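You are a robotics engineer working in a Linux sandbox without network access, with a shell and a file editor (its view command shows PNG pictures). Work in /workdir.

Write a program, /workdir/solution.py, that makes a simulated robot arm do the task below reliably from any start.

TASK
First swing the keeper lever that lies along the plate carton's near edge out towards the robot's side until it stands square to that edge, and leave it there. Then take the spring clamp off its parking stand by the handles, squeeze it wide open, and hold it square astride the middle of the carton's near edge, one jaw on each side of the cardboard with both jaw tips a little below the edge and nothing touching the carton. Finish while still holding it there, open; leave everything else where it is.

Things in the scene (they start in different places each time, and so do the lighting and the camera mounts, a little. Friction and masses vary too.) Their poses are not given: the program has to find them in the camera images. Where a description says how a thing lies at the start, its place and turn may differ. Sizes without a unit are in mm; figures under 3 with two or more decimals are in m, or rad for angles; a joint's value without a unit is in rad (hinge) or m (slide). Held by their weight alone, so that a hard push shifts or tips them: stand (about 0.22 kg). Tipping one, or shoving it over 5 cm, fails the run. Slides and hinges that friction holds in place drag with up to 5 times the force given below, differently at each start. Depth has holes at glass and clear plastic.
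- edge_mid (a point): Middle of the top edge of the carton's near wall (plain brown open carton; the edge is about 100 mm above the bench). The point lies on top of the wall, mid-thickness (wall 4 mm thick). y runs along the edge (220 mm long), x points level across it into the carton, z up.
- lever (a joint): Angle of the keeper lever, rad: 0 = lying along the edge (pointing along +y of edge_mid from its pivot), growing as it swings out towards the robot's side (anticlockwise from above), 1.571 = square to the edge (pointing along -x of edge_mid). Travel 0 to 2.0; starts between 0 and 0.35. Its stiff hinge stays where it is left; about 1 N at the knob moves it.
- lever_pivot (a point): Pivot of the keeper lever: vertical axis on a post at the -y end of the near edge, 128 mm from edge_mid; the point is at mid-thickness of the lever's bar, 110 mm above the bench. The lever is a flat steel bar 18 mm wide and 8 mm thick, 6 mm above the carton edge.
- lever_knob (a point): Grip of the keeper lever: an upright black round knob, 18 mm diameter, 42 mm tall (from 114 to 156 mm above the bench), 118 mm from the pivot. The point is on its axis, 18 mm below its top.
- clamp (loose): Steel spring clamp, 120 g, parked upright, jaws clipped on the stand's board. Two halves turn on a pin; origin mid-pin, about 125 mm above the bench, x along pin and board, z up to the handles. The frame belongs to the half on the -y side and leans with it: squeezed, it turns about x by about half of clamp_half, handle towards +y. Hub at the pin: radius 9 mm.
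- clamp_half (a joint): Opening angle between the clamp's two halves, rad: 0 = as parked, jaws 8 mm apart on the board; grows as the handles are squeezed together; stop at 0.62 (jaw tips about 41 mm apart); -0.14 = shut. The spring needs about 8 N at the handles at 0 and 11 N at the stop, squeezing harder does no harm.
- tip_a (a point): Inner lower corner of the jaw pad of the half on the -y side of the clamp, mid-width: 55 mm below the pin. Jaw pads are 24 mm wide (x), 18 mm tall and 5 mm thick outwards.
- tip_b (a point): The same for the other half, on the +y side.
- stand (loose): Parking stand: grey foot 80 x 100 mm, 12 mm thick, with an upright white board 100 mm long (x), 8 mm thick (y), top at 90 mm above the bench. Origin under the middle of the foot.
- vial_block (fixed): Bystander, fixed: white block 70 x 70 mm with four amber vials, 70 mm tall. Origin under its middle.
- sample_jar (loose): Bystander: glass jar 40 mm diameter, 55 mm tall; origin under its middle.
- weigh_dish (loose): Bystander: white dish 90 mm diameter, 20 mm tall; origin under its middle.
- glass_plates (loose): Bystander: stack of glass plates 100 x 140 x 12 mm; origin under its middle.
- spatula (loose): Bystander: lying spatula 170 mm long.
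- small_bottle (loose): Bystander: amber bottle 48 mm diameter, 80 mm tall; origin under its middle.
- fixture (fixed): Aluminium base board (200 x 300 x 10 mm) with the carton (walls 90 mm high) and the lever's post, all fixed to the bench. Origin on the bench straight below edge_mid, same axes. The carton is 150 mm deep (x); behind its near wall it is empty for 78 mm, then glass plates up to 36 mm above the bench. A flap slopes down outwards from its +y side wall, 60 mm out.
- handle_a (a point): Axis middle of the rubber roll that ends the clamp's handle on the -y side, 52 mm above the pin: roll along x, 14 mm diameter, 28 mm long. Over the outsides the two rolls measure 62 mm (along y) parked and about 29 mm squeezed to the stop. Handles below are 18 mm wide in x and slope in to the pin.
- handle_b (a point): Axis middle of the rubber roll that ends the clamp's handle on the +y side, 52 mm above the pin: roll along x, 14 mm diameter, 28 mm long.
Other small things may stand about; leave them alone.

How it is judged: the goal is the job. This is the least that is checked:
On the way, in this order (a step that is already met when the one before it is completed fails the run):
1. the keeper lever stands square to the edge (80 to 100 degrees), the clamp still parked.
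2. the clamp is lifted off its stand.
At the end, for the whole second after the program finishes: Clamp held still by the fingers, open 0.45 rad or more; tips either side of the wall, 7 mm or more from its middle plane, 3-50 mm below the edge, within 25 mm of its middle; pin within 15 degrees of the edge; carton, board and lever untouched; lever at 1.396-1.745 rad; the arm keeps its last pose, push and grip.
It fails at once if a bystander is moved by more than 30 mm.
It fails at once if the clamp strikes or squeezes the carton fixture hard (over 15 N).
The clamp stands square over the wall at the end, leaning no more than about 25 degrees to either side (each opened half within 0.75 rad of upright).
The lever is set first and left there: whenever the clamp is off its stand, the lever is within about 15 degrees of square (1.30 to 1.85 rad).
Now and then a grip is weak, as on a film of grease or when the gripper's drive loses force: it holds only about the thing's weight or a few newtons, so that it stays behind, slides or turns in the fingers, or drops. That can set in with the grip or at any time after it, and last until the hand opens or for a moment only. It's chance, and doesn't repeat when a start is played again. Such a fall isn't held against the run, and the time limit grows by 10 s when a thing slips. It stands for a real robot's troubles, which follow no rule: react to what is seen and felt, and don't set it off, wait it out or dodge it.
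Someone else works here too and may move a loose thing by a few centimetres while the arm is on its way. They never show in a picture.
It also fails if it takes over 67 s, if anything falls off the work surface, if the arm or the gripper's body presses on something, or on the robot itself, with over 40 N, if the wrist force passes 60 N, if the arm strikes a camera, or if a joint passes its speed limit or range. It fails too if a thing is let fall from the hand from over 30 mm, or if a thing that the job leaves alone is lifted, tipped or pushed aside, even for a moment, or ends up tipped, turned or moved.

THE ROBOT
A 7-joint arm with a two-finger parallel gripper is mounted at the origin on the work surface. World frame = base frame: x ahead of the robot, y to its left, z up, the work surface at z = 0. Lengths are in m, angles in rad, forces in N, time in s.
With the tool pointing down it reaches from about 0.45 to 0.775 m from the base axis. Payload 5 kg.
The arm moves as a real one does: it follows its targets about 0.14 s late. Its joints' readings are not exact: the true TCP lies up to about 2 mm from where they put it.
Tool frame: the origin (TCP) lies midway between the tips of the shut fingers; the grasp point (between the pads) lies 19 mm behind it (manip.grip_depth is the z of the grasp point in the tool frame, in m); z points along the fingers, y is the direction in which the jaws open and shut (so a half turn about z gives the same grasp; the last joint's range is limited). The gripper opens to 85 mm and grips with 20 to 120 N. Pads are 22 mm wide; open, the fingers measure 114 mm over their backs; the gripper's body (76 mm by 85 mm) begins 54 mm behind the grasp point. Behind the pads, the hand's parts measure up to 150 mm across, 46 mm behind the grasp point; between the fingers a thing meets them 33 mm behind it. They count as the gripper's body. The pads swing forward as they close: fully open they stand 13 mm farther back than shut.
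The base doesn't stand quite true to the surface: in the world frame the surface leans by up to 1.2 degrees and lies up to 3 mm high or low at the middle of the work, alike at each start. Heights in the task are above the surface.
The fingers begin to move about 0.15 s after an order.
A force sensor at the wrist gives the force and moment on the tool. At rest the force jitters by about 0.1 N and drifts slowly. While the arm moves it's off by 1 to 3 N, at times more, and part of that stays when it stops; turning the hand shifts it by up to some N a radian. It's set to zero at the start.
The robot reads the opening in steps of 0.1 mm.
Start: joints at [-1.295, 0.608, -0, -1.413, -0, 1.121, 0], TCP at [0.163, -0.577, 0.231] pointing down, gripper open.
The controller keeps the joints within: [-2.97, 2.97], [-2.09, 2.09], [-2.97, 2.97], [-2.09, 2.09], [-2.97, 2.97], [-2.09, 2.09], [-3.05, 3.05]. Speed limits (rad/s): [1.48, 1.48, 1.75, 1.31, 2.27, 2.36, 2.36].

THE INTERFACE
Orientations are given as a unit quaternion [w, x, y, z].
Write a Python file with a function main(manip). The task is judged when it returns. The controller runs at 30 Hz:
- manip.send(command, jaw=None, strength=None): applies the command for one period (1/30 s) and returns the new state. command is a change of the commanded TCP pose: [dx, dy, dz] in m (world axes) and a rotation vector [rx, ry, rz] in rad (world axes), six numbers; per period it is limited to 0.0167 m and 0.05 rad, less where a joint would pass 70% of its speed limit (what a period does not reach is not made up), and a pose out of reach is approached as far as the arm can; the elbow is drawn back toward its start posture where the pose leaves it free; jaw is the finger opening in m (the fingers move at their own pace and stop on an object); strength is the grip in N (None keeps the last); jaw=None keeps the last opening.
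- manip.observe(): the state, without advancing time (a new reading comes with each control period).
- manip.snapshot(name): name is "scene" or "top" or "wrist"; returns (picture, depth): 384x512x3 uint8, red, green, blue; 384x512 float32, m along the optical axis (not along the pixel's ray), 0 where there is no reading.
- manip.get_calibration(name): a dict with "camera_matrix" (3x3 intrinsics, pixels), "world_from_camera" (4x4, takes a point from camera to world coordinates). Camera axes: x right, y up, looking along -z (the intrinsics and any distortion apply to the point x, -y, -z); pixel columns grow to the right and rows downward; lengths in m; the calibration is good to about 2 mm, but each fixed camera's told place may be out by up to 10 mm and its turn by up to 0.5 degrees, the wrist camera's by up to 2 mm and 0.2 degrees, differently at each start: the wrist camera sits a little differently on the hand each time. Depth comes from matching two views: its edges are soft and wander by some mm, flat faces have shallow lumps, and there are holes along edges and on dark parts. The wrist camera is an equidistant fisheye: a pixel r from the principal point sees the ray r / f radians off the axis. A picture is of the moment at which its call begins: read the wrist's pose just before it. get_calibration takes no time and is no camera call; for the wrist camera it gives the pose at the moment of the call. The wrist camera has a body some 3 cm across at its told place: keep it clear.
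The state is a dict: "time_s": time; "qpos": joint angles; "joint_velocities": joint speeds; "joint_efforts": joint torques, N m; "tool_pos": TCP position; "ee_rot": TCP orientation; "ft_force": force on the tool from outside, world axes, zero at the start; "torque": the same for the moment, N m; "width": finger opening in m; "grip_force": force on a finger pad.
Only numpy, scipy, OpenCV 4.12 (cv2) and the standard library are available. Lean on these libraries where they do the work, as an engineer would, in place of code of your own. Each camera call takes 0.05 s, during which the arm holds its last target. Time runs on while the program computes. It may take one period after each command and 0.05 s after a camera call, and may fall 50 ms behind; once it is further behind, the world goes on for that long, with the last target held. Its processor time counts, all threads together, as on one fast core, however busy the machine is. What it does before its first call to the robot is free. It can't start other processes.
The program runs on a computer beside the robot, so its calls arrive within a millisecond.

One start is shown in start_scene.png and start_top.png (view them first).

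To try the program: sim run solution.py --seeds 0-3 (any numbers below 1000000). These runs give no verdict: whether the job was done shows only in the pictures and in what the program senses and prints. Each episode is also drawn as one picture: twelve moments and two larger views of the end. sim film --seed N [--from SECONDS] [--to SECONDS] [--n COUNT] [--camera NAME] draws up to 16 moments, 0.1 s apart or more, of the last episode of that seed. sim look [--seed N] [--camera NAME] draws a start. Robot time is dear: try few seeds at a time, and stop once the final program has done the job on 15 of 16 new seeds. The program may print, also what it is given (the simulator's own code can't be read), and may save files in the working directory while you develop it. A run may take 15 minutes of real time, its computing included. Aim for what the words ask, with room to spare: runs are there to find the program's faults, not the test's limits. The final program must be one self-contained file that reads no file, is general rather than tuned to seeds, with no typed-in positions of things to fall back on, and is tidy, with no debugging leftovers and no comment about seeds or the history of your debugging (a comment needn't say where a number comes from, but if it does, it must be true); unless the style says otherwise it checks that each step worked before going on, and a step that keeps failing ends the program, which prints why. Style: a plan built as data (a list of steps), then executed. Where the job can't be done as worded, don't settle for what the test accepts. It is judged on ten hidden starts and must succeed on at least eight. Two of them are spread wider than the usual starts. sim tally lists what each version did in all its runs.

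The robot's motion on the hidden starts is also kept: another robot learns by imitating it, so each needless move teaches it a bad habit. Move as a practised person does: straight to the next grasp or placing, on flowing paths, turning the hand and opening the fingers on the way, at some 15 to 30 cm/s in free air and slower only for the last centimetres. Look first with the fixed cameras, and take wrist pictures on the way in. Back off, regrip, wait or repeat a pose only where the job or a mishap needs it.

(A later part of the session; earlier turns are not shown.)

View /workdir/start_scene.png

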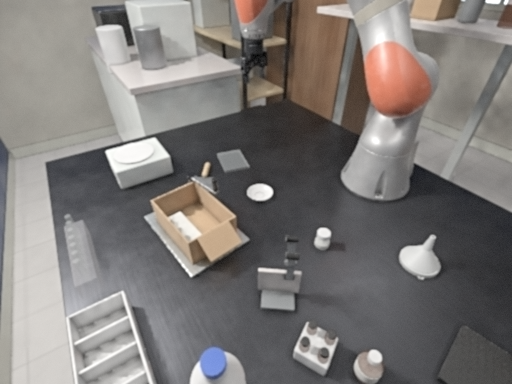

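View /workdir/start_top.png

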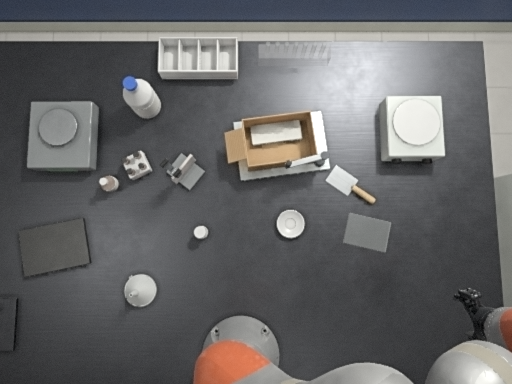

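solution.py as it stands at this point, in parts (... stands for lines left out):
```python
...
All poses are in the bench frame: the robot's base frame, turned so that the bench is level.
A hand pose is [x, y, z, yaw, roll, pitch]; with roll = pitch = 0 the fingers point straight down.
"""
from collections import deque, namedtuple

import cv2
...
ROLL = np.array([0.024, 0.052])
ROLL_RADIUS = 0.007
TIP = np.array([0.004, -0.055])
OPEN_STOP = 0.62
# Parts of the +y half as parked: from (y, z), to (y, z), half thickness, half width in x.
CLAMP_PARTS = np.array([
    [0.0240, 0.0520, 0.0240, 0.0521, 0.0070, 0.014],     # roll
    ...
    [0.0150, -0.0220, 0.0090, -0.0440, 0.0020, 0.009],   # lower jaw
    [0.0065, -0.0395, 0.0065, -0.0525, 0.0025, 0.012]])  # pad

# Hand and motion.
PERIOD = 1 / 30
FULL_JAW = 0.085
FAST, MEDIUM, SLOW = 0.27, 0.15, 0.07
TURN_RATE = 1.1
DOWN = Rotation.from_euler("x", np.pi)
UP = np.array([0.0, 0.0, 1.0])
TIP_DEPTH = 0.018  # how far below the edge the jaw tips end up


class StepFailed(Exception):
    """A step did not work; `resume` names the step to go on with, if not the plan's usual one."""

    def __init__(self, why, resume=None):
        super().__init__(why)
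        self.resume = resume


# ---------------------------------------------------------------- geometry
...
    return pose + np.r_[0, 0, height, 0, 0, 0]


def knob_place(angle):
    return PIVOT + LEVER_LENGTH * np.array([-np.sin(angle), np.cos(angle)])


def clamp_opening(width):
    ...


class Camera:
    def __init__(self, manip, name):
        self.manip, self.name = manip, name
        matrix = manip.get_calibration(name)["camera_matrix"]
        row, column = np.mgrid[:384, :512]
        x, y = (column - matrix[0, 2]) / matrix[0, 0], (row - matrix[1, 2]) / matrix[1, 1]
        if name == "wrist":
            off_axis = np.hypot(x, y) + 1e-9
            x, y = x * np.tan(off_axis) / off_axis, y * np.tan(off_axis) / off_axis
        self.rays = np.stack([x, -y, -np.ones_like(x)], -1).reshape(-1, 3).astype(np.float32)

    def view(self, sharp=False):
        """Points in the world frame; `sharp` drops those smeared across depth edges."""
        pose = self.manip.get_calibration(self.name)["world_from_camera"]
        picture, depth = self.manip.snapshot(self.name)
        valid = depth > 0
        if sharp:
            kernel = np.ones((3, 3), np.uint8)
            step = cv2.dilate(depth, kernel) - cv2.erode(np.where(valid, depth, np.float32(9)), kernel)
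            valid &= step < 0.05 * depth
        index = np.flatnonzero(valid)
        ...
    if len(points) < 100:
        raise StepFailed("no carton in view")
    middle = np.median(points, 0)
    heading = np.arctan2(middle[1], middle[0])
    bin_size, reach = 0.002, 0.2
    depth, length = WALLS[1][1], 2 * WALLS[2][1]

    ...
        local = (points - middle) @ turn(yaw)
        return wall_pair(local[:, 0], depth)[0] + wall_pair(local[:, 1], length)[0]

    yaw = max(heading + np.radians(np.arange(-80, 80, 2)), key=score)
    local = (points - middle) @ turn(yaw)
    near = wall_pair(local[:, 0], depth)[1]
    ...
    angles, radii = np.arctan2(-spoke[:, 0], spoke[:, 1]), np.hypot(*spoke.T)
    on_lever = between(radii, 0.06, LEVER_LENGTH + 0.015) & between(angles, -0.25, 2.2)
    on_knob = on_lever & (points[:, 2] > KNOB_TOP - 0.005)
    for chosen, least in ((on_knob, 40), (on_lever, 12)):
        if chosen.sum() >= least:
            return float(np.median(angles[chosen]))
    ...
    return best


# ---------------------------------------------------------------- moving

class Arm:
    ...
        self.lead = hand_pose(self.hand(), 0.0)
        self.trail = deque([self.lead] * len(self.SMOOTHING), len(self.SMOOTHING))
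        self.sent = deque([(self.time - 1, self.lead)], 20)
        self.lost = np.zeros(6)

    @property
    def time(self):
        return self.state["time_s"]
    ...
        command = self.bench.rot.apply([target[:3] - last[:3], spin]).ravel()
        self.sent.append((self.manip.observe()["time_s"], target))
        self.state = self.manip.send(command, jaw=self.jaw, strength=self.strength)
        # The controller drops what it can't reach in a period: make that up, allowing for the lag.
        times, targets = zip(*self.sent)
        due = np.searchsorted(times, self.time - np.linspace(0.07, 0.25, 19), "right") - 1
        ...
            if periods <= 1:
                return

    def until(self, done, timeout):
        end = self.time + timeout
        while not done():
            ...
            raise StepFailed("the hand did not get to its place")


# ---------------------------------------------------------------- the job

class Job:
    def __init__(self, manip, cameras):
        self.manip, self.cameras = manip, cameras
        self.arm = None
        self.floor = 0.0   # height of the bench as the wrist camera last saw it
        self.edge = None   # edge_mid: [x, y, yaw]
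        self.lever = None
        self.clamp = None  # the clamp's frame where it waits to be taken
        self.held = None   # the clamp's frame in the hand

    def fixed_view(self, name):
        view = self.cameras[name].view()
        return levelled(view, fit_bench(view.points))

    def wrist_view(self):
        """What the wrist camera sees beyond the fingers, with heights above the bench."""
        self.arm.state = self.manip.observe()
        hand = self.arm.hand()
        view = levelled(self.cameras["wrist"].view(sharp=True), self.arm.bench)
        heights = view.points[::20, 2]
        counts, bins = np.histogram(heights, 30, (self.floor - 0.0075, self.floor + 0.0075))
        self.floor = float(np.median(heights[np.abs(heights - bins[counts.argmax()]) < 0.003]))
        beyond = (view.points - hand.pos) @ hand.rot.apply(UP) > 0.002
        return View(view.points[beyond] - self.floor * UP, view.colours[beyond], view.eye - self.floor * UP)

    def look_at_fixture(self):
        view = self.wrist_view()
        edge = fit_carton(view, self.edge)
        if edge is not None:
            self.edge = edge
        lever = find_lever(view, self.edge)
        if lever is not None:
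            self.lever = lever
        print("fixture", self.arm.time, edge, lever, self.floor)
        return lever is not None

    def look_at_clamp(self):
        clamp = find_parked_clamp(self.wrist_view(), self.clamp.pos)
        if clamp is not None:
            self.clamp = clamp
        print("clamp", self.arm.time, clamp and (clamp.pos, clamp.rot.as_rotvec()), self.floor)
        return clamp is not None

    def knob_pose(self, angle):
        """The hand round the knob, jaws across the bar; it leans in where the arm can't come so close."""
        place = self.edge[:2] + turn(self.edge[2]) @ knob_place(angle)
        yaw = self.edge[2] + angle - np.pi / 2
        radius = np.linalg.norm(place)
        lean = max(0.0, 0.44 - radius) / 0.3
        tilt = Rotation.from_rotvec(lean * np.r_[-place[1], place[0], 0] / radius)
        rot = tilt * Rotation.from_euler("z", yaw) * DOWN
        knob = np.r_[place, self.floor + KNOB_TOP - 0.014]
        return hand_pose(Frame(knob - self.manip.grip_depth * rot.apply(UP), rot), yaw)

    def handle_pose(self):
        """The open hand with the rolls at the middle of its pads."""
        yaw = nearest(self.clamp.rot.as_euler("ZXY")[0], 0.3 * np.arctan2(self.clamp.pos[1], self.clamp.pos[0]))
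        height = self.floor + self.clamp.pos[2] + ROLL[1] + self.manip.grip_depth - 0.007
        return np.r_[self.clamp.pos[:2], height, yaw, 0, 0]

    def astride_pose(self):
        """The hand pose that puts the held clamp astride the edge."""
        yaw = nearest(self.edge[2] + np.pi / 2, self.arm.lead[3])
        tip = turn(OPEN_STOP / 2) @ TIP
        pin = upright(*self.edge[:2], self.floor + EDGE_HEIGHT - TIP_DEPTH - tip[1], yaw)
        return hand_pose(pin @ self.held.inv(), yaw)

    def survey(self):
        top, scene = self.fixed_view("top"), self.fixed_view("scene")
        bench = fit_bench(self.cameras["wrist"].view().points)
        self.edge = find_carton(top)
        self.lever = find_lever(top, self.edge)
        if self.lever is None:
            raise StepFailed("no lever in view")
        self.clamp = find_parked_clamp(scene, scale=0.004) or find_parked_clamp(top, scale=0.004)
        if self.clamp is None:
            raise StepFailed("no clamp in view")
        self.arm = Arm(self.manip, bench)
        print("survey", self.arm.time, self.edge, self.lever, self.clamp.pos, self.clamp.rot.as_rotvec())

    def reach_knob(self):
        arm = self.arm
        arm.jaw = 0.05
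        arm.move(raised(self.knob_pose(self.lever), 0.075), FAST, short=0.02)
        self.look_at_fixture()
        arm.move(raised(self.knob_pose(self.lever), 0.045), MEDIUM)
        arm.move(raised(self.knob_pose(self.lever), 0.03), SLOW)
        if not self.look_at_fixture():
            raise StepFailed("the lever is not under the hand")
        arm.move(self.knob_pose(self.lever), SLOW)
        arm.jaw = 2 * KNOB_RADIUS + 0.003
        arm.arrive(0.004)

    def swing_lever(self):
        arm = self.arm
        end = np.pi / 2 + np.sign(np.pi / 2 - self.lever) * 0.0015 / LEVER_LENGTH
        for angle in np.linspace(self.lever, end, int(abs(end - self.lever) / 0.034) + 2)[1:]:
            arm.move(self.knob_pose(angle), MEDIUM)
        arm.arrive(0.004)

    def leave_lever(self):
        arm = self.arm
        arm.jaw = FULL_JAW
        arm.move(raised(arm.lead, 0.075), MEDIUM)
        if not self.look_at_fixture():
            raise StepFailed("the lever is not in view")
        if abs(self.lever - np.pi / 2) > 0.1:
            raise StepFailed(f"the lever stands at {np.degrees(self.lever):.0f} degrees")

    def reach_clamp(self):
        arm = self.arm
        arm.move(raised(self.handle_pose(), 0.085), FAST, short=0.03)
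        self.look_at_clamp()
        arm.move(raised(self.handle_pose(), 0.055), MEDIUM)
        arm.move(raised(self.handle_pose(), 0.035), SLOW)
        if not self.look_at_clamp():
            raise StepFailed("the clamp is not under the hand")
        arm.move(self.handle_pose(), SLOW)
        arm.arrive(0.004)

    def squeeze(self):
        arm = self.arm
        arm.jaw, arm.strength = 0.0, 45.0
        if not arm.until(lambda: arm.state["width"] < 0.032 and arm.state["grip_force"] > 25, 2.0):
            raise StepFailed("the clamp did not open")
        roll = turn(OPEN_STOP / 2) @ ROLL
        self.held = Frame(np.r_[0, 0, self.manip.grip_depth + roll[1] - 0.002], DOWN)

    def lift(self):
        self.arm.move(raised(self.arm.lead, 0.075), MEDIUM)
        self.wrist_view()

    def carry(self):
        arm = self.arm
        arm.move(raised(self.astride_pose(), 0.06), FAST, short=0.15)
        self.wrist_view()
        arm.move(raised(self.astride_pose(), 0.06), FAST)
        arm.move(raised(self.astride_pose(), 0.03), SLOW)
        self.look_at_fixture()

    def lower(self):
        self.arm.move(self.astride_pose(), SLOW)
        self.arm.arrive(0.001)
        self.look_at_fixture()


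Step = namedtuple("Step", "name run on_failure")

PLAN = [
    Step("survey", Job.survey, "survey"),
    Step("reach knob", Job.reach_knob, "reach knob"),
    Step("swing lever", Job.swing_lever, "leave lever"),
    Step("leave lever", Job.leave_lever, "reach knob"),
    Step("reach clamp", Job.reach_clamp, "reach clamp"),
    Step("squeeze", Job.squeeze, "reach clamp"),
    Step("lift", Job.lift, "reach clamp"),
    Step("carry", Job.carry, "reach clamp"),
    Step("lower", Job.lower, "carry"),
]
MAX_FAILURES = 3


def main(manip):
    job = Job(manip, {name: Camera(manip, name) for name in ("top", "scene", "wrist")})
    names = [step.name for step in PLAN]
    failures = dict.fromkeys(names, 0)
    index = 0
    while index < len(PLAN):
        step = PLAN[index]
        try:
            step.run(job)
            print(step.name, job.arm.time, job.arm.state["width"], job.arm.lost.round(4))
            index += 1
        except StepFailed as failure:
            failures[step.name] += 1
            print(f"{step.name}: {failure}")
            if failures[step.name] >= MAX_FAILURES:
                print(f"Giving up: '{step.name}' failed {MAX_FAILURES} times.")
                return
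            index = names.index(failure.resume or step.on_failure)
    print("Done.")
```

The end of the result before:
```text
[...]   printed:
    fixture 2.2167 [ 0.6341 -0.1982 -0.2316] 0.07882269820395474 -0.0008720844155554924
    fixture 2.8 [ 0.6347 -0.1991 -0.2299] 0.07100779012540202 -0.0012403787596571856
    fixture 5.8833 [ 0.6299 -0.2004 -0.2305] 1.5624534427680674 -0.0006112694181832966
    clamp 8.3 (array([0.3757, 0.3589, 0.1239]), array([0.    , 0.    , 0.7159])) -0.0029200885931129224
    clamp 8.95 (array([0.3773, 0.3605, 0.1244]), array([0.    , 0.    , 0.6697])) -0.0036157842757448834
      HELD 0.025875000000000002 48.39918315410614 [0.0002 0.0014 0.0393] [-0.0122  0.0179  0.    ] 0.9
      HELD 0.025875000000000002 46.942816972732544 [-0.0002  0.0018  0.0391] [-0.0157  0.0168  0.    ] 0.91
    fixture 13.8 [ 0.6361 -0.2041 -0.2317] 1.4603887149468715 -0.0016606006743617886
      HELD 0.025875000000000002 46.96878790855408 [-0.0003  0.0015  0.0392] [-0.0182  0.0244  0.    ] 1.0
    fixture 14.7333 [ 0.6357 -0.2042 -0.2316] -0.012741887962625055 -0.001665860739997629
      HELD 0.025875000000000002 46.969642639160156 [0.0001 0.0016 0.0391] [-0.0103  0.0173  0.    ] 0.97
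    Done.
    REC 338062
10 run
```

```bash
cd /workdir; cp solution.py dev/v1_solution.py; python3 - <<'E'
s=open('solution.py').read()
head=s[:s.index("# ---------------------------------------------------------------- moving")]
def rep(a,b):
    global head
    assert a in head,a
    head=head.replace(a,b)
rep('''OPEN_STOP = 0.62
''','''OPEN_STOP, SHUT = 0.62, -0.14
''')
rep('''# Hand and motion.
PERIOD = 1 / 30
FULL_JAW = 0.085
''','''# Arm and hand.
SHOULDER_HEIGHT, UPPER_ARM, FOREARM, WRIST_TO_TCP = 0.36, 0.42, 0.40, 0.30
PAD_HALF_WIDTH, PAD_LENGTH = 0.011, 0.037
FULL_JAW = 0.085
SQUEEZE_FORCE = 45.0
SQUEEZED_WIDTHS = (0.020, 0.032)  # finger openings at which the clamp is held wide open
# Boxes round the open hand, in the tool frame: centre, half size.
HAND_BOXES = np.array([
    [0.000, 0.0, -0.025, 0.014, 0.060, 0.025],   # fingers
    [0.000, 0.0, -0.075, 0.022, 0.078, 0.030],   # knuckles
    [0.000, 0.0, -0.120, 0.043, 0.048, 0.050],   # body
    [0.075, 0.0, -0.141, 0.025, 0.025, 0.025],   # camera
    [0.000, 0.0, -0.270, 0.080, 0.080, 0.100]])  # wrist

# Motion.
PERIOD = 1 / 30
''')
rep('''TIP_DEPTH = 0.018  # how far below the edge the jaw tips end up
''','''CARRY_HEIGHT = 0.227   # of the TCP: the hanging clamp clears the stand and the carton
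SEARCH_HEIGHT = 0.27
TIP_DEPTH = 0.018      # how far below the edge the jaw tips end up
''')
rep('''def knob_place(angle):
    return PIVOT + LEVER_LENGTH * np.array([-np.sin(angle), np.cos(angle)])
''','''def backed(pose, distance):
    """The pose drawn back along the fingers."""
    return np.r_[hand_frame(pose).place(-distance * UP), pose[3:]]


def bearing(place):
    return np.arctan2(place[1], place[0])


def reachable(pose):
    """Whether the arm, elbow up, can take a hand pose with some joint travel to spare."""
    hand = hand_frame(pose)
    wrist = hand.place(-WRIST_TO_TCP * UP) - SHOULDER_HEIGHT * UP
    bend = (wrist @ wrist - UPPER_ARM ** 2 - FOREARM ** 2) / (2 * UPPER_ARM * FOREARM)
    if not np.cos(2.05) < bend < np.cos(0.4):
        return False
    elbow = np.arccos(bend)
    shoulder = (np.arctan2(np.hypot(*wrist[:2]), wrist[2])
                - np.arctan2(FOREARM * np.sin(elbow), UPPER_ARM + FOREARM * bend))
    forearm = Rotation.from_euler("ZY", [bearing(wrist), shoulder + elbow])
    twist, flex, spin = (forearm.inv() * hand.rot * Rotation.from_euler("z", np.pi)).as_euler("ZYZ")
    spin = nearest(spin, bearing(wrist) - pose[3], 2 * np.pi)
    return abs(twist) < 2.0 and 0.3 < flex < 2.05 and abs(spin) < 3.0


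def hand_is_clear(pose, obstacles):
    local = hand_frame(pose).local(obstacles)
    return not any((np.abs(local - box[:3]) < box[3:]).all(1).sum() > 3 for box in HAND_BOXES)


def knob_place(angle):
    return PIVOT + LEVER_LENGTH * np.array([-np.sin(angle), np.cos(angle)])


def on_both_halves(point, opening):
    """A (y, z) point of the parked clamp, on its two halves at the given opening."""
    y, z = turn(opening / 2) @ point
    return np.array([[0, y, z], [0, -y, z]])
''')
rep('''    def __init__(self, manip, name):
        self.manip, self.name = manip, name
        matrix = manip.get_calibration(name)["camera_matrix"]
        row, column = np.mgrid[:384, :512]
''','''    def __init__(self, manip, name):
        self.manip, self.name = manip, name
        matrix = manip.get_calibration(name)["camera_matrix"]
        row, column = np.mgrid[:384, :512]
        self.quarter = (row % 2 == 0) & (column % 2 == 0)
''')
rep('''    def view(self, sharp=False):
        """Points in the world frame; `sharp` drops those smeared across depth edges."""''','''    def view(self, sharp=False, quick=False):
        """Points in the world frame; `sharp` drops those smeared across edges, `quick` keeps a quarter."""''')
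rep("        valid = depth > 0\n","        valid = (depth > 0) & (self.quarter | (not quick))\n")
rep("np.where(valid, depth, np.float32(9))","np.where(depth > 0, depth, np.float32(9))")
rep("heading = np.arctan2(middle[1], middle[0])\n    ","")
rep("max(heading + np","max(bearing(middle) + np")
rep("((on_knob, 40), (on_lever, 12))","((on_knob, 25), (on_lever, 12))")
head+='''def refit_clamp(view, guess, opening):
    """The frame of a clamp that stands or lies about where it is expected; or None."""
    points = view.points[np.linalg.norm(view.points - guess.pos, axis=1) < 0.08]
    points = points[(points[:, 2] > 0.008) & (clamp_distance(guess.local(points), opening) < 0.008)]
    if len(points) < 40:
        return None
    clamp, share = fit_clamp(thin(points, 200), guess, opening, list(range(6)))
    return clamp if share > 0.6 else None


def clumps(points, cell=0.004):
    """Split points into groups that hang together in plan."""
    if not len(points):
        return []
    cells = tuple(((points[:, :2] - points[:, :2].min(0)) / cell).astype(int).T)
    grid = np.zeros(np.max(cells, axis=1) + 1, bool)
    grid[cells] = True
    labels, count = ndimage.label(ndimage.binary_dilation(grid, np.ones((3, 3))))
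    return [points[labels[cells] == label] for label in range(1, count + 1)]


def match_clamp(points, opening, attitudes):
    """Try the clamp on a clump at every heading; gives the best frame and its score, 0 to 1."""
    outline = np.vstack([on_both_halves(point, opening) for point in (ROLL, TIP)])
    sample = thin(points, 150)
    middle = (points[:, :2].min(0) + points[:, :2].max(0)) / 2
    top = np.percentile(points[:, 2], 97)
    guesses = []
    for attitude in attitudes:
        for yaw in np.radians(np.arange(0, 360, 15)):
            rot = Rotation.from_euler("z", yaw) * attitude
            low, high = np.percentile(rot.apply(outline), (0, 100), axis=0)
            guesses.append(Frame(np.r_[middle - (low + high)[:2] / 2, top - high[2] - 0.01], rot))
    guesses.sort(key=lambda guess: np.minimum(np.abs(clamp_distance(guess.local(sample), opening)), 0.012).mean())
    best, best_score = None, 0.0
    for guess in guesses[:5]:
        clamp = fit_clamp(sample, guess, opening, list(range(6)), 0.005)[0]
        clamp, share = fit_clamp(sample, clamp, opening, list(range(6)))
        # A clump that only fits a small part of the clamp is something else.
        gaps = cKDTree(points).query(clamp.place(np.vstack([outline[:2], np.zeros(3)])))[0]
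        if share > best_score and gaps[:2].min() < 0.017 and gaps[2] < 0.017:
            best, best_score = clamp, share
    return best, best_score


def find_lost_clamp(view, near):
    """Look for the clamp clipped on a board or fallen down; gives its frame and opening, or None."""
    points = view.points[np.linalg.norm(view.points[:, :2] - near[:2], axis=1) < 0.3]
    clipped = [Rotation.from_euler("y", swing) for swing in (0, 0.5, 1.0)]
    fallen = [Rotation.from_euler("y", np.pi / 2), Rotation.from_euler("x", np.pi / 2 - 0.2)]
    best, best_score = None, 0.7
    for floor, ceiling, opening, attitudes in ((EDGE_HEIGHT + 0.004, 0.2, 0.0, clipped), (0.016, 0.09, SHUT, fallen)):
        for clump in clumps(points[points[:, 2] > floor]):
            if len(clump) < 60 or np.percentile(clump[:, 2], 98) > ceiling:
                continue
            width, length = sorted(cv2.minAreaRect(clump[:, :2].astype(np.float32))[1])
            if width < 0.09 and 0.05 < length < 0.14:
                clamp, score = match_clamp(clump, opening, attitudes)
                if score > best_score:
                    best, best_score = (clamp, opening), score
    return best


def find_held_clamp(points, expected, opening):
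    """The clamp's frame in the hand, from points in the tool frame; None if it isn't there."""
    points = thin(points[np.linalg.norm(points - expected.pos, axis=1) < 0.07], 160)
    if len(points) < 40:
        return None
    rolls = Frame(on_both_halves(ROLL, opening).mean(0), Rotation.identity())
    best, best_share = None, 0.6
    for swing, slide in ((0, 0), (0, 0.012), (0.4, 0.004), (-0.4, 0.004), (0.8, 0.004), (-0.8, 0.004)):
        guess = expected @ rolls @ Frame(-slide * UP, Rotation.from_euler("y", swing)) @ rolls.inv()
        clamp, share = fit_clamp(points, guess, opening, [0, 1, 2, 3, 4])
        if share > best_share:
            best, best_share = clamp, share
        if best_share > 0.8:
            break
    return best


'''
arm=s[s.index("# ---------------------------------------------------------------- moving"):s.index("# ---------------------------------------------------------------- the job")]
arm=arm.replace('''        self.lost = np.zeros(6)
''','''        self.lost = np.zeros(6)
        self.forces = deque([np.array(self.state["ft_force"])], 10)
''').replace('''        # The controller drops''','''        self.forces.append(np.array(self.state["ft_force"]))
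        # The controller drops''').replace('''    def until(self''','''    def halt(self):
        """Give up the rest of the way and come to rest where the hand is now."""
        self.lead = self.pose()
        self.trail.extend([self.lead] * len(self.trail))

    def rise_to(self, height):
        if self.lead[2] < height:
            self.move(raised(self.lead, height - self.lead[2]), MEDIUM)

    def until(self''')
job='''# ---------------------------------------------------------------- the job

class Job:
    """What is known of the scene, and the steps that the plan is made of."""

    def __init__(self, manip):
        self.manip = manip
        self.cameras = {name: Camera(manip, name) for name in ("top", "scene", "wrist")}
        self.arm = None
        self.floor = 0.0      # height of the bench as the wrist camera last saw it
        self.clutter = None   # points of everything that stands on the bench
        self.edge = None      # edge_mid: [x, y, yaw]
        self.lever = None
        self.parked = None    # the clamp's frame on its stand
        self.astray = None    # its frame and opening once it has got away from there
        self.grasp = None     # rough yaw, and pitch, of the hand that takes it
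        self.held = None      # its frame in the hand

    # -------- looking

    def fixed_view(self, name):
        view = self.cameras[name].view()
        return levelled(view, fit_bench(view.points))

    def wrist_view(self, quick=True):
        """What the wrist camera sees, the hand itself left out, with heights above the bench."""
        self.arm.state = self.manip.observe()
        view = levelled(self.cameras["wrist"].view(sharp=True, quick=quick), self.arm.bench)
        heights = view.points[::5, 2]
        counts, bins = np.histogram(heights, 30, (self.floor - 0.007, self.floor + 0.007))
        if counts.sum() > 200:
            self.floor = np.median(heights[np.abs(heights - bins[counts.argmax()]) < 0.003])
        tool = self.arm.hand().local(view.points)
        between_pads = (np.abs(tool[:, 1]) < self.arm.state["width"] / 2 - 0.004) & (tool[:, 2] > -PAD_LENGTH)
        keep = between_pads | (tool[:, 2] > 0.003)
        return View(view.points[keep] - self.floor * UP, view.colours[keep], view.eye - self.floor * UP)

    def see_carton(self, view):
        edge = fit_carton(view, self.edge)
        if edge is not None:
            self.edge = edge
        return edge is not None

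    def see_lever(self, view):
        lever = find_lever(view, self.edge)
        if lever is not None:
            self.lever = lever
        return lever is not None

    def see_clamp(self, view):
        if self.astray:
            clamp = refit_clamp(view, *self.astray)
            self.astray = (clamp or self.astray[0], self.astray[1])
        else:
            clamp = find_parked_clamp(view, self.parked.pos)
            self.parked = clamp or self.parked
        return clamp is not None

    def see_held(self, view):
        """Measure the clamp in the hand; gives how far its tips have moved there since the last look."""
        points = view.points[view.points[:, 2] > 0.007] + self.floor * UP
        held = find_held_clamp(self.arm.hand().local(points), self.held, clamp_opening(self.arm.state["width"]))
        if held is None:
            raise StepFailed("the clamp is not to be seen in the hand")
        tips = on_both_halves(TIP, OPEN_STOP)
        moved = np.linalg.norm(held.place(tips) - self.held.place(tips), axis=1).max()
        self.held = held
        return moved

    def expect_no_slip(self, view):
        moved = self.see_held(view)
        if moved > 0.005:
            raise StepFailed(f"the clamp has slipped by {1000 * moved:.0f} mm")

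    def squeezed(self):
        return between(self.arm.state["width"], *SQUEEZED_WIDTHS)

    def well_seated(self):
        """Whether a fair length of the rolls lies on the pads, clear of the fingertips."""
        axis = on_both_halves(ROLL, OPEN_STOP).mean(0) + np.outer(np.linspace(-0.014, 0.014, 15), [1, 0, 0])
        x, _, z = self.held.place(axis).T
        return ((np.abs(x) < PAD_HALF_WIDTH) & between(z, -PAD_LENGTH, -0.005)).sum() >= 4

    # -------- hand poses

    def knob_pose(self, angle):
        """The hand round the knob, jaws across the bar; it leans in where the arm can't come so close."""
        place = self.edge[:2] + turn(self.edge[2]) @ knob_place(angle)
        yaw = self.edge[2] + angle - np.pi / 2
        radius = np.linalg.norm(place)
        lean = max(0.0, 0.44 - radius) / WRIST_TO_TCP
        tilt = Rotation.from_rotvec(lean * np.r_[-place[1], place[0], 0] / radius)
        rot = tilt * Rotation.from_euler("z", yaw) * DOWN
        knob = np.r_[place, self.floor + KNOB_TOP - 0.014]
        return hand_pose(Frame(knob - self.manip.grip_depth * rot.apply(UP), rot), yaw)

    def waiting_clamp(self):
        return self.astray or (self.parked, 0.0)

    def handle_pose(self, grasp=None):
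        """The open hand with the rolls between its pads, its fingertips clear of the bench."""
        clamp, opening = self.waiting_clamp()
        rough_yaw, pitch = grasp or self.grasp
        across = clamp.rot.apply([0, 1, 0])
        yaw = nearest(bearing(across) - np.pi / 2, rough_yaw)
        roll = np.arctan2(across[2], across[:2] @ turn(yaw)[:, 1])
        rolls = clamp.place(on_both_halves(ROLL, opening).mean(0))
        # The open pads stand farther back, so the hand goes deeper where there is room.
        pose = backed(np.r_[rolls, yaw, roll, pitch], self.manip.grip_depth - 0.007 * (rolls[2] > 0.04))
        pose[2] = max(pose[2], 0.004 + PAD_HALF_WIDTH * abs(np.sin(pitch)) + 0.04 * abs(roll))
        return raised(pose, self.floor)

    def holding_pose(self, clamp, held=None):
        """The hand pose that puts the held clamp at a frame, either way round, with the least turn."""
        clamp = Frame(clamp.pos + self.floor * UP, clamp.rot)
        poses = [hand_pose(clamp @ upright(0, 0, 0, way_round) @ (held or self.held).inv(), bearing(clamp.pos))
                 for way_round in (0, np.pi)]
        return min(poses, key=lambda pose: abs(pose[3] - self.arm.lead[3]) + 10 * (not reachable(pose)))

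    def astride_pose(self, held=None):
        pin_height = EDGE_HEIGHT - TIP_DEPTH - on_both_halves(TIP, OPEN_STOP)[0, 2]
        return self.holding_pose(upright(*self.edge[:2], pin_height, self.edge[2] + np.pi / 2), held)

    def expected_hold(self, pose):
        """The frame that the waiting clamp takes in a hand that squeezes it at `pose`."""
        clamp, opening = self.waiting_clamp()
        clamp = hand_frame(raised(pose, -self.floor)).inv() @ clamp
        if clamp.rot.apply([0, 1, 0])[1] > 0:
            clamp = clamp @ upright(0, 0, 0, np.pi)
        rolls = clamp.place(on_both_halves(ROLL, opening).mean(0)) * (1, 0, 1) + 0.007 * UP
        return Frame(rolls - clamp.rot.apply(on_both_halves(ROLL, OPEN_STOP).mean(0)), clamp.rot)

    # -------- steps of the job

    def survey(self):
        top, scene = self.fixed_view("top"), self.fixed_view("scene")
        bench = fit_bench(self.cameras["wrist"].view(quick=True).points)
        self.clutter = top.points[between(top.points[:, 2], 0.009, 0.3)]
        self.edge = find_carton(top)
        if not self.see_lever(top):
            raise StepFailed("no lever in view")
        self.parked = find_parked_clamp(scene, scale=0.004) or find_parked_clamp(top, scale=0.004)
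        if self.parked is None:
            raise StepFailed("no clamp in view")
        self.grasp = (self.edge[2], 0.0)
        self.arm = Arm(self.manip, bench)

    def reach_knob(self):
        arm = self.arm
        arm.jaw = 0.05
        arm.rise_to(KNOB_TOP + 0.03)
        arm.move(raised(self.knob_pose(self.lever), 0.075), FAST, short=0.02)
        view = self.wrist_view()
        seen = self.see_carton(view)
        self.see_lever(view)
        arm.move(raised(self.knob_pose(self.lever), 0.04), MEDIUM)
        view = self.wrist_view()
        if not ((self.see_carton(view) or seen) and self.see_lever(view)):
            raise StepFailed("the carton and its lever are not under the hand")
        arm.move(raised(self.knob_pose(self.lever), 0.02), MEDIUM)
        arm.move(self.knob_pose(self.lever), SLOW)
        # The pads only cage the knob: it is pushed round, and free to shift a little between them.
        arm.jaw = 2 * KNOB_RADIUS + 0.003
        arm.arrive(0.006)

    def swing_lever(self):
        end = np.pi / 2 + np.sign(np.pi / 2 - self.lever) * 0.003 / LEVER_LENGTH
        for angle in np.linspace(self.lever, end, int(abs(end - self.lever) / 0.034) + 2)[1:]:
            self.arm.move(self.knob_pose(angle), MEDIUM)
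        self.arm.arrive(0.004)

    def leave_lever(self):
        self.arm.jaw = FULL_JAW
        self.arm.rise_to(KNOB_TOP + 0.045)
        if not self.see_lever(self.wrist_view()):
            raise StepFailed("the lever is not in view")
        if abs(self.lever - np.pi / 2) > 0.09:
            raise StepFailed(f"the lever stands at {np.degrees(self.lever):.0f} degrees")

    def reach_clamp(self):
        arm = self.arm
        arm.move(backed(self.handle_pose(), 0.085), FAST, short=0.02)
        self.see_clamp(self.wrist_view())
        for _ in range(3):
            aim = self.handle_pose()
            arm.move(backed(aim, 0.058), MEDIUM)
            arm.move(backed(aim, 0.04), MEDIUM * 0.7)
            if not self.see_clamp(self.wrist_view()):
                raise StepFailed("the clamp is not under the hand")
            if np.linalg.norm((self.handle_pose() - aim)[:3]) < 0.012:
                break
        else:
            raise StepFailed("the clamp does not stay in one place")
        arm.move(backed(self.handle_pose(), 0.02), MEDIUM * 0.7)
        arm.move(self.handle_pose(), SLOW)
        arm.arrive(0.008)

    def squeeze(self):
        arm = self.arm
        arm.jaw, arm.strength = 0.0, SQUEEZE_FORCE
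        self.held = self.expected_hold(arm.lead)
        arm.until(lambda: arm.state["width"] < SQUEEZED_WIDTHS[0] or arm.state["grip_force"] > 25, 1.2)
        if not self.squeezed():
            raise StepFailed(f"the fingers stopped {1000 * arm.state['width']:.0f} mm apart")
        self.see_held(self.wrist_view())
        if not self.well_seated():
            raise StepFailed("the handles sit badly between the pads")

    def lift(self):
        self.arm.rise_to(self.floor + (SEARCH_HEIGHT if self.astray else CARRY_HEIGHT))
        self.expect_no_slip(self.wrist_view())

    def carry(self):
        arm = self.arm
        above = raised(self.astride_pose(), 0.058)
        if np.linalg.norm((above - arm.lead)[:2]) > 0.01:
            arm.rise_to(above[2] - 0.01)
        arm.move(above, FAST)
        arm.move(raised(self.astride_pose(), 0.03), SLOW)
        view = self.wrist_view()
        self.see_carton(view)
        self.expect_no_slip(view)

    def lower(self):
        self.arm.move(self.astride_pose(), SLOW)
        self.arm.arrive(0.001)

    def confirm(self):
        view = self.wrist_view()
        self.see_carton(view)
        self.expect_no_slip(view)
        clamp = upright(*self.edge[:2], self.floor + EDGE_HEIGHT, self.edge[2]).inv() @ self.arm.hand() @ self.held
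        across, along, height = clamp.place(on_both_halves(TIP, OPEN_STOP)).T
        square = abs(clamp.rot.apply([1, 0, 0])[1]) > np.cos(0.12) and clamp.rot.apply(UP)[2] > np.cos(0.2)
        if not (square and across.min() < -0.014 and across.max() > 0.014 and np.abs(along).max() < 0.01
                and between(-height, 0.01, 0.03).all()):
            raise StepFailed("the clamp is not square astride the edge")
        print(f"The clamp is astride the edge: tips {-1000 * across.min():.0f} and {1000 * across.max():.0f} mm "
              f"either side of the wall, {-1000 * height.mean():.0f} mm below the edge, "
              f"{1000 * abs(along.mean()):.0f} mm from its middle; lever at {np.degrees(self.lever):.0f} degrees.")

    # -------- steps after a mishap; each gives the name of the step to go on with

    def check_grip(self):
        arm = self.arm
        arm.arrive(0.002)
        if arm.state["width"] < 0.006:
            return "let go"
        clamp = arm.hand() @ self.held
        at_stand = np.linalg.norm((clamp.pos - self.parked.pos)[:2]) < 0.1
        if self.squeezed():
            try:
                moved = self.see_held(self.wrist_view())
            except StepFailed:
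                pass
            else:
                firm = moved < 0.003 and self.well_seated() and not at_stand
                return "carry" if firm else "park"
        # A clamp that has shut on the board or the wall, or still lies on the bench, can't fall.
        tip = clamp.place(on_both_halves(TIP, 0).mean(0))
        return "let go" if tip[2] < self.floor + EDGE_HEIGHT - 0.012 else "lay down"

    def park(self):
        """Clip the clamp back on its stand, to take it afresh."""
        arm = self.arm
        pose = raised(self.holding_pose(self.parked), -0.01)
        if np.linalg.norm((pose - arm.lead)[:2]) > 0.01:
            arm.rise_to(pose[2] + 0.07)
            arm.move(raised(pose, 0.07), MEDIUM)
            self.see_held(self.wrist_view())
            pose = raised(self.holding_pose(self.parked), -0.01)
            arm.move(raised(pose, 0.045), SLOW)
        arm.move(pose, SLOW)
        arm.arrive(0.003)
        return "let go"

    def lay_down(self):
        """Lay a clamp that can't be parked on the nearest free patch of bench, tips first."""
        arm = self.arm
        tip = self.held.place(on_both_halves(TIP, 0).mean(0))
        pitch = np.arctan2(tip[0], tip[2] - self.manip.grip_depth) - 1.0
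        occupied = cKDTree(self.clutter[:, :2])
        spots = [radius * turn(angle)[:, 0] for radius in np.arange(0.46, 0.71, 0.03)
                 for angle in bearing(arm.lead) + np.arange(-0.8, 0.81, 0.05)]
        for spot in sorted(spots, key=lambda spot: np.linalg.norm(spot - arm.lead[:2])):
            if occupied.query(spot, 4)[0][-1] < 0.07:
                continue
            for yaw in sorted(bearing(spot) + np.arange(-2.0, 2.1, 0.5), key=lambda yaw: abs(yaw - arm.lead[3])):
                pose = np.r_[spot + 0.05 * turn(yaw)[:, 0], self.floor + 0.014, yaw, 0, pitch]
                pose[:3] -= hand_frame(pose).rot.apply(tip)
                if reachable(pose) and reachable(raised(pose, 0.12)) and hand_is_clear(pose, self.clutter):
                    arm.rise_to(self.floor + CARRY_HEIGHT)
                    arm.move(raised(pose, arm.lead[2] - pose[2]), MEDIUM)
                    arm.move(raised(pose, 0.04), MEDIUM)
                    arm.move(pose, SLOW)
                    arm.arrive(0.003)
                    return "let go"
        raise StepFailed("there is no free place to lay the clamp down")

    def let_go(self):
        arm = self.arm
        arm.jaw = FULL_JAW
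        arm.until(lambda: arm.state["width"] > 0.075, 1.0)
        if arm.lead[2] < CARRY_HEIGHT - 0.02:
            arm.move(backed(arm.lead, 0.05), MEDIUM)
        arm.rise_to(CARRY_HEIGHT)
        return "find clamp"

    def find_clamp(self):
        arm = self.arm
        arm.rise_to(CARRY_HEIGHT)
        last_seen = (arm.hand() @ self.held).pos if self.held else self.parked.pos
        for outwards in (0.0, 0.15, -0.15):
            radius = np.clip(np.hypot(*last_seen[:2]) + outwards, 0.44, 0.72)
            place = radius * turn(bearing(last_seen))[:, 0]
            yaw = np.clip(arm.lead[3], bearing(place) - 1.5, bearing(place) + 1.5)
            arm.move(np.r_[place, SEARCH_HEIGHT, yaw, 0, 0], FAST)
            arm.arrive(0.01)
            view = self.wrist_view(quick=False)
            found = find_lost_clamp(view, place)
            if found:
                break
        else:
            raise StepFailed("the clamp is nowhere to be seen")
        self.astray = clamp, opening = found
        others = thin(view.points[view.points[:, 2] > 0.009], 20000)
        self.nearby = others[clamp_distance(clamp.local(others), opening) > 0.01]
        return "tip over" if abs(clamp.rot.apply([0, 1, 0])[2]) > 0.6 else "choose grasp"

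    def tip_over(self):
        """Push a clamp that lies on one handle onto its side, where both handles can be reached."""
        arm = self.arm
        clamp, opening = self.astray
        upper_roll = max(clamp.place(on_both_halves(ROLL, opening)), key=lambda roll: roll[2])
        along_pin = bearing(clamp.rot.apply([1, 0, 0]))
        yaw = nearest(along_pin, arm.lead[3])
        pose = np.r_[upper_roll + (self.floor - 0.006) * UP, yaw, 0, 0]
        push = np.r_[turn(yaw)[:, 0], 0, 0, 0, 0]
        occupied = cKDTree(self.nearby[:, :2])
        for way in sorted((push, -push), key=lambda way: -occupied.query(clamp.pos[:2] + 0.06 * way[:2])[0]):
            start, end = pose - 0.04 * way, pose + 0.02 * way
            if all(reachable(p) and hand_is_clear(p, self.nearby) for p in (start, end)):
                arm.jaw = 0.0
                arm.move(raised(start, 0.08), FAST)
                arm.move(start, MEDIUM)
                arm.move(end, SLOW)
                arm.arrive(0.005)
                arm.move(raised(end, 0.06), MEDIUM)
                arm.jaw = FULL_JAW
                return "find clamp"
        raise StepFailed("the clamp lies on one handle, with no room to tip it over")

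    def choose_grasp(self):
        """Share the clamp's tilt between the hand's pitch now and its pitch over the carton."""
        clamp = self.astray[0]
        options = []
        for way_round in (0, np.pi):
            yaw = nearest(bearing(clamp.rot.apply([0, 1, 0])) - np.pi / 2 + way_round, bearing(clamp.pos), 2 * np.pi)
            for pitch in np.radians(np.arange(-50, 51, 10)):
                pose = self.handle_pose((yaw, pitch))
                held = self.expected_hold(pose)
                towards_tips = held.rot.apply(-UP)
                swing = np.arctan2(towards_tips[0], towards_tips[2])
                # Swung away from the wrist camera, the clamp would be hidden by the fingers.
                if (-0.25 < swing < 1.45 and hand_is_clear(pose, self.nearby)
                        and all(map(reachable, (pose, backed(pose, 0.085), self.astride_pose(held))))):
                    options.append((np.hypot(swing, pitch) + 0.1 * abs(yaw - self.arm.lead[3]), yaw, pitch))
        if not options:
            raise StepFailed("the clamp lies where the hand can't take it by the handles")
        self.grasp = min(options)[1:]
        return "reach clamp"


# ---------------------------------------------------------------- the plan

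# A step is stopped if the force on the hand changes by more than `max_push`,
# or if it is `holding` and the fingers no longer keep the clamp open.
Step = namedtuple("Step", "name run on_failure max_push holding", defaults=(None, False))

PLAN = [
    Step("survey", Job.survey, "survey"),
    Step("reach knob", Job.reach_knob, "reach knob", max_push=15),
    Step("swing lever", Job.swing_lever, "leave lever", max_push=25),
    Step("leave lever", Job.leave_lever, "reach knob"),
    Step("reach clamp", Job.reach_clamp, "let go", max_push=15),
    Step("squeeze", Job.squeeze, "let go", max_push=35),
    Step("lift", Job.lift, "check grip", max_push=35, holding=True),
    Step("carry", Job.carry, "check grip", max_push=12, holding=True),
    Step("lower", Job.lower, "check grip", max_push=7, holding=True),
    Step("confirm", Job.confirm, "check grip"),
]
RECOVERY = [
    Step("check grip", Job.check_grip, "check grip"),
    Step("park", Job.park, "check grip", max_push=12, holding=True),
    Step("lay down", Job.lay_down, "let go", max_push=10),
    Step("let go", Job.let_go, "let go"),
    Step("find clamp", Job.find_clamp, "find clamp"),
    Step("tip over", Job.tip_over, "let go", max_push=12),
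    Step("choose grasp", Job.choose_grasp, "find clamp"),
]
MAX_FAILURES = 3
MAX_RUNS = 6


def watcher(job, step):
    """The check that runs in every control period of a step."""
    arm = job.arm
    calm = np.median(arm.forces, axis=0)

    def watch():
        push = min(np.linalg.norm(arm.forces[back] - calm) for back in (-1, -2))
        if step.max_push and push > step.max_push:
            raise StepFailed(f"the hand met {push:.0f} N")
        if step.holding and not job.squeezed():
            raise StepFailed(f"the grip changed to {1000 * arm.state['width']:.0f} mm")

    return watch


def main(manip):
    job = Job(manip)
    steps = {step.name: step for step in PLAN + RECOVERY}
    following = {step.name: after.name for step, after in zip(PLAN, PLAN[1:])}
    runs, failures = Counter(), Counter()
    name = PLAN[0].name
    while name:
        step = steps[name]
        runs[name] += 1
        if runs[name] > MAX_RUNS:
            print(f"Giving up: {MAX_RUNS} rounds of '{name}' have not helped.")
            return
        if job.arm:
            job.arm.watch = watcher(job, step)
        try:
            name = step.run(job) or following.get(name)
        except StepFailed as failure:
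            failures[name] += 1
            print(f"'{name}' failed: {failure}.")
            if job.arm:
                job.arm.halt()
            if failures[name] >= MAX_FAILURES:
                print(f"Giving up: '{name}' has failed {MAX_FAILURES} times.")
                return
            name = step.on_failure
'''
job=job.replace('''        self.edge = None      # edge_mid''','''        self.nearby = None    # the same round a clamp that has got away, without it
        self.edge = None      # edge_mid''')
rep("from collections import deque","from collections import Counter, deque")
rep('''    """A step did not work; `resume` names the step to go on with, if not the plan's usual one."""

    def __init__(self, why, resume=None):
        super().__init__(why)
        self.resume = resume
''','''    """A step did not work; the message says why."""
''')
open('solution.py','w').write(head+arm+job)
E
cat > dev/trace.py <<'E'

import os
def _wrap(st):
    def run(j):
        try: return st.run(j)
        finally:
            if j.arm:
                s=j.manip.observe();x=''
                if j.held: x='held %s %s'%(j.held.pos.round(3),(DOWN.inv()*j.held.rot).as_rotvec().round(2))
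                if st.name in('find clamp','reach clamp'):
                    c=j.waiting_clamp()[0];x='clamp %s y %s z %s'%(c.pos.round(3),c.rot.apply([0,1,0]).round(2),c.rot.apply(UP).round(2))
                if st.name=='choose grasp':x=str(np.round(j.grasp,2))
                print(' . %-12s %.2f'%(st.name,s['time_s']),j.arm.pose().round(3),'w%.3f'%s['width'],x)
            _hook(j,st.name)
    return st._replace(run=run)
def _hook(j,n): pass
PLAN=[_wrap(s) for s in PLAN];RECOVERY=[_wrap(s) for s in RECOVERY]
E
cat > dev/drop.py <<'E'

# injected mishap: the wrapper overrides the jaw order for a while, DELAY s after the squeeze
_F={'t':None}
def _hook(j,n):
    if n=='squeeze' and _F['t'] is None:_F['t']=j.arm.time+DELAY
    if n=='check grip' and MODE=='weak' :pass
    if n=='lay down' or n=='let go':_F['off']=True
_send=_Rec.send
def _s(s,c,jaw=None,strength=None):
    t=s.m.observe()['time_s']
    if _F['t'] is not None and t>_F['t']:
        if MODE=='drop' and t<_F['t']+.55: jaw=.085
        if MODE=='weak' and jaw==0 and not _F.get('off'): jaw=.063
    return _send(s,c,jaw,strength)
_Rec.send=_s
E
cat > dev/run.sh <<'E'
cd /workdir; { cat solution.py dev/rec_tail.py dev/trace.py; if [ -n "$2" ]; then echo "MODE='$2';DELAY=$3"; cat dev/drop.py; fi; } > dev/rec.py; sim run dev/rec.py --seeds $1
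E
bash dev/run.sh 12-12; bash dev/run.sh 13-14 drop 1.0
```

```text
seed 12: ran (15.28 s, 0.22 s of it while the program computed)
  peaks (forces smoothed over 0.04 s; joint_speed as a share of its limit): {'wrist_N': 8.0, 'joint_speed': 0.47}
  printed:
     . survey       0.23 [ 0.166 -0.573  0.238 -1.295 -0.015 -0.013] w0.085 
     . reach knob   3.69 [ 0.655 -0.15   0.124 -1.594 -0.     0.   ] w0.039 
     . swing lever  5.49 [ 0.537 -0.249  0.119 -0.162 -0.    -0.001] w0.021 
     . leave lever  6.11 [ 0.536 -0.252  0.161 -0.132 -0.     0.   ] w0.085 
     . reach clamp  9.44 [ 0.525  0.332  0.15   0.599 -0.     0.   ] w0.085 clamp [0.525 0.332 0.124] y [-0.56  0.83  0.  ] z [0. 0. 1.]
     . squeeze      10.06 [ 0.525  0.332  0.144  0.598 -0.     0.   ] w0.026 held [ 0.001 -0.001  0.04 ] [0.02 0.01 0.  ]
     . lift         10.64 [ 0.525  0.332  0.18   0.598 -0.    -0.   ] w0.026 held [ 0.001 -0.001  0.039] [ 0.02  0.01 -0.  ]
     . carry        12.99 [ 0.672 -0.14   0.213  1.409 -0.022 -0.01 ] w0.026 held [ 0.001 -0.002  0.039] [0.02 0.02 0.  ]
     . lower        13.79 [ 0.673 -0.142  0.17   1.415 -0.024 -0.015] w0.026 held [ 0.001 -0.002  0.039] [0.02 0.02 0.  ]
    The clamp is astride the edge: tips 21 and 20 mm either side of the wall, 17 mm below the edge, 0 mm from its middle; lever at 90 degrees.
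     . confirm      13.84 [ 0.673 -0.142  0.17   1.415 -0.024 -0.015] w0.026 held [ 0.001 -0.002  0.039] [0.03 0.02 0.  ]
    REC 350894
seed 12 drawn, picture: /workdir/pics/film_28_12.png
1 run
seed 13: ran (25.2 s, 2.57 s of it while the program computed)
  peaks (forces smoothed over 0.04 s; joint_speed as a share of its limit): {'wrist_N': 6.05, 'joint_speed': 0.7}
  printed:
     . survey       0.78 [ 0.165 -0.574  0.238 -1.295 -0.011 -0.011] w0.085 
     . reach knob   4.28 [ 0.57  -0.057  0.127 -1.648 -0.    -0.   ] w0.039 
     . swing lever  6.14 [ 0.445 -0.161  0.122 -0.119 -0.    -0.001] w0.021 
     . leave lever  6.72 [ 0.444 -0.165  0.159 -0.088 -0.     0.   ] w0.082 
     . reach clamp  9.49 [ 0.372  0.265  0.155  0.45  -0.     0.   ] w0.085 clamp [0.372 0.265 0.124] y [-0.44  0.9   0.  ] z [0. 0. 1.]
     . squeeze      10.11 [ 0.372  0.265  0.148  0.45  -0.     0.   ] w0.026 held [ 0.    -0.001  0.039] [0.03 0.   0.  ]
     . lift         10.69 [ 0.372  0.265  0.185  0.45  -0.    -0.   ] w0.026 held [ 0.    -0.001  0.039] [ 0.05  0.   -0.  ]
     . carry        11.32 [ 0.422  0.188  0.226  0.699 -0.012 -0.001] w0.037 held [ 0.    -0.001  0.039] [ 0.05  0.   -0.  ]
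    'carry' failed: the grip changed to 37 mm.
     . check grip   11.32 [ 0.422  0.188  0.226  0.699 -0.012 -0.001] w0.037 held [ 0.    -0.001  0.039] [ 0.05  0.   -0.  ]
     . lay down     14.12 [ 0.483  0.158  0.066  1.368  0.001 -0.998] w0.000 held [ 0.    -0.001  0.039] [ 0.05  0.   -0.  ]
     . let go       16.12 [ 0.475  0.116  0.187  1.368 -0.    -0.998] w0.085 held [ 0.    -0.001  0.039] [ 0.05  0.   -0.  ]
     . find clamp   17.63 [ 0.48   0.148  0.268  1.389 -0.055 -0.067] w0.085 clamp [0.51  0.078 0.023] y [-0.02  0.23  0.97] z [ 0.21 -0.95  0.23]
     . tip over     20.73 [0.5   0.032 0.072 0.214 0.    0.   ] w0.000 held [ 0.    -0.001  0.039] [ 0.05  0.   -0.  ]
     . find clamp   22.82 [ 0.501  0.033  0.261  0.214 -0.    -0.001] w0.085 clamp [0.491 0.074 0.022] y [0.05 0.23 0.97] z [-0.42 -0.88  0.23]
     . tip over     22.82 [ 0.501  0.033  0.261  0.214 -0.    -0.001] w0.085 held [ 0.    -0.001  0.039] [ 0.05  0.   -0.  ]
    'tip over' failed: the clamp lies on one handle, with no room to tip it over.
     . let go       22.82 [ 0.501  0.033  0.261  0.214 -0.    -0.001] w0.085 held [ 0.    -0.001  0.039] [ 0.05  0.   -0.  ]
     . find clamp   23.26 [ 0.5    0.034  0.268  0.214 -0.    -0.   ] w0.085 clamp [0.492 0.073 0.022] y [0.09 0.21 0.97] z [-0.43 -0.87  0.23]
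     . tip over     23.26 [ 0.5    0.034  0.268  0.214 -0.    -0.   ] w0.085 held [ 0.    -0.001  0.039] [ 0.05  0.   -0.  ]
    'tip over' failed: the clamp lies on one handle, with no room to tip it over.
     . let go       23.26 [ 0.5    0.034  0.268  0.214 -0.    -0.   ] w0.085 held [ 0.    -0.001  0.039] [ 0.05  0.   -0.  ]
     . find clamp   23.80 [ 0.5    0.033  0.26   0.214 -0.    -0.001] w0.085 clamp [0.492 0.073 0.022] y [0.13 0.19 0.97] z [-0.45 -0.86  0.23]
     . tip over     23.80 [ 0.5    0.033  0.26   0.214 -0.    -0.001] w0.085 held [ 0.    -0.001  0.039] [ 0.05  0.   -0.  ]
    'tip over' failed: the clamp lies on one handle, with no room to tip it over.
    Giving up: 'tip over' has failed 3 times.
    REC 367526
seed 14: ran (23.98 s, 3.33 s of it while the program computed)
  peaks (forces smoothed over 0.04 s; joint_speed as a share of its limit): {'wrist_N': 8.64, 'joint_speed': 0.7}
  printed:
     . survey       1.07 [ 0.166 -0.574  0.238 -1.295 -0.014 -0.012] w0.085 
     . reach knob   3.97 [ 0.496 -0.192  0.126 -1.148 -0.     0.   ] w0.039 
     . swing lever  5.63 [ 0.429 -0.321  0.121  0.179 -0.    -0.001] w0.021 
     . leave lever  6.25 [ 0.43  -0.324  0.162  0.21  -0.    -0.   ] w0.085 
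     . reach clamp  9.72 [ 0.626  0.257  0.151  0.023 -0.     0.   ] w0.085 clamp [0.626 0.257 0.124] y [-0.02  1.    0.  ] z [0. 0. 1.]
     . squeeze      10.33 [ 0.626  0.257  0.144  0.023 -0.     0.   ] w0.026 held [ 0.001 -0.001  0.039] [ 0.03  0.02 -0.  ]
     . lift         10.92 [ 0.626  0.257  0.181  0.023  0.    -0.   ] w0.026 held [ 0.001 -0.001  0.039] [ 0.03  0.01 -0.  ]
     . carry        11.55 [ 0.604  0.167  0.222 -0.272 -0.007 -0.003] w0.037 held [ 0.001 -0.001  0.039] [ 0.03  0.01 -0.  ]
    'carry' failed: the grip changed to 37 mm.
     . check grip   11.55 [ 0.604  0.167  0.222 -0.272 -0.007 -0.003] w0.037 held [ 0.001 -0.001  0.039] [ 0.03  0.01 -0.  ]
     . lay down     14.28 [ 0.602  0.158  0.062 -0.78  -0.    -1.   ] w-0.000 held [ 0.001 -0.001  0.039] [ 0.03  0.01 -0.  ]
     . let go       16.65 [ 0.572  0.188  0.187 -0.78   0.    -1.001] w0.085 held [ 0.001 -0.001  0.039] [ 0.03  0.01 -0.  ]
     . find clamp   21.22 [ 0.461  0.128  0.27  -0.78   0.     0.   ] w0.085 clamp [0.24  0.321 0.029] y [ 0.39 -0.87  0.31] z [-0.76 -0.49 -0.42]
     . choose grasp 21.22 [ 0.461  0.128  0.27  -0.78   0.     0.   ] w0.085 [0.2 0. ]
    'choose grasp' failed: the clamp lies where the hand can't take it by the handles.
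     . find clamp   21.91 [ 0.456  0.126  0.27  -0.78   0.    -0.   ] w0.085 clamp [0.242 0.299 0.029] y [ 0.83 -0.43  0.36] z [-0.46 -0.89  0.  ]
     . choose grasp 21.91 [ 0.456  0.126  0.27  -0.78   0.    -0.   ] w0.085 [0.2 0. ]
    'choose grasp' failed: the clamp lies where the hand can't take it by the handles.
     . find clamp   22.62 [ 0.465  0.129  0.27  -0.78   0.     0.   ] w0.085 clamp [0.248 0.314 0.009] y [ 0.33 -0.83  0.46] z [-0.94 -0.27  0.18]
     . choose grasp 22.62 [ 0.465  0.129  0.27  -0.78   0.     0.   ] w0.085 [0.2 0. ]
    'choose grasp' failed: the clamp lies where the hand can't take it by the handles.
    Giving up: 'choose grasp' has failed 3 times.
    REC 363938
seed 13 drawn, picture: /workdir/pics/film_30_13.png
seed 14 drawn, picture: /workdir/pics/film_30_14.png
2 run
```

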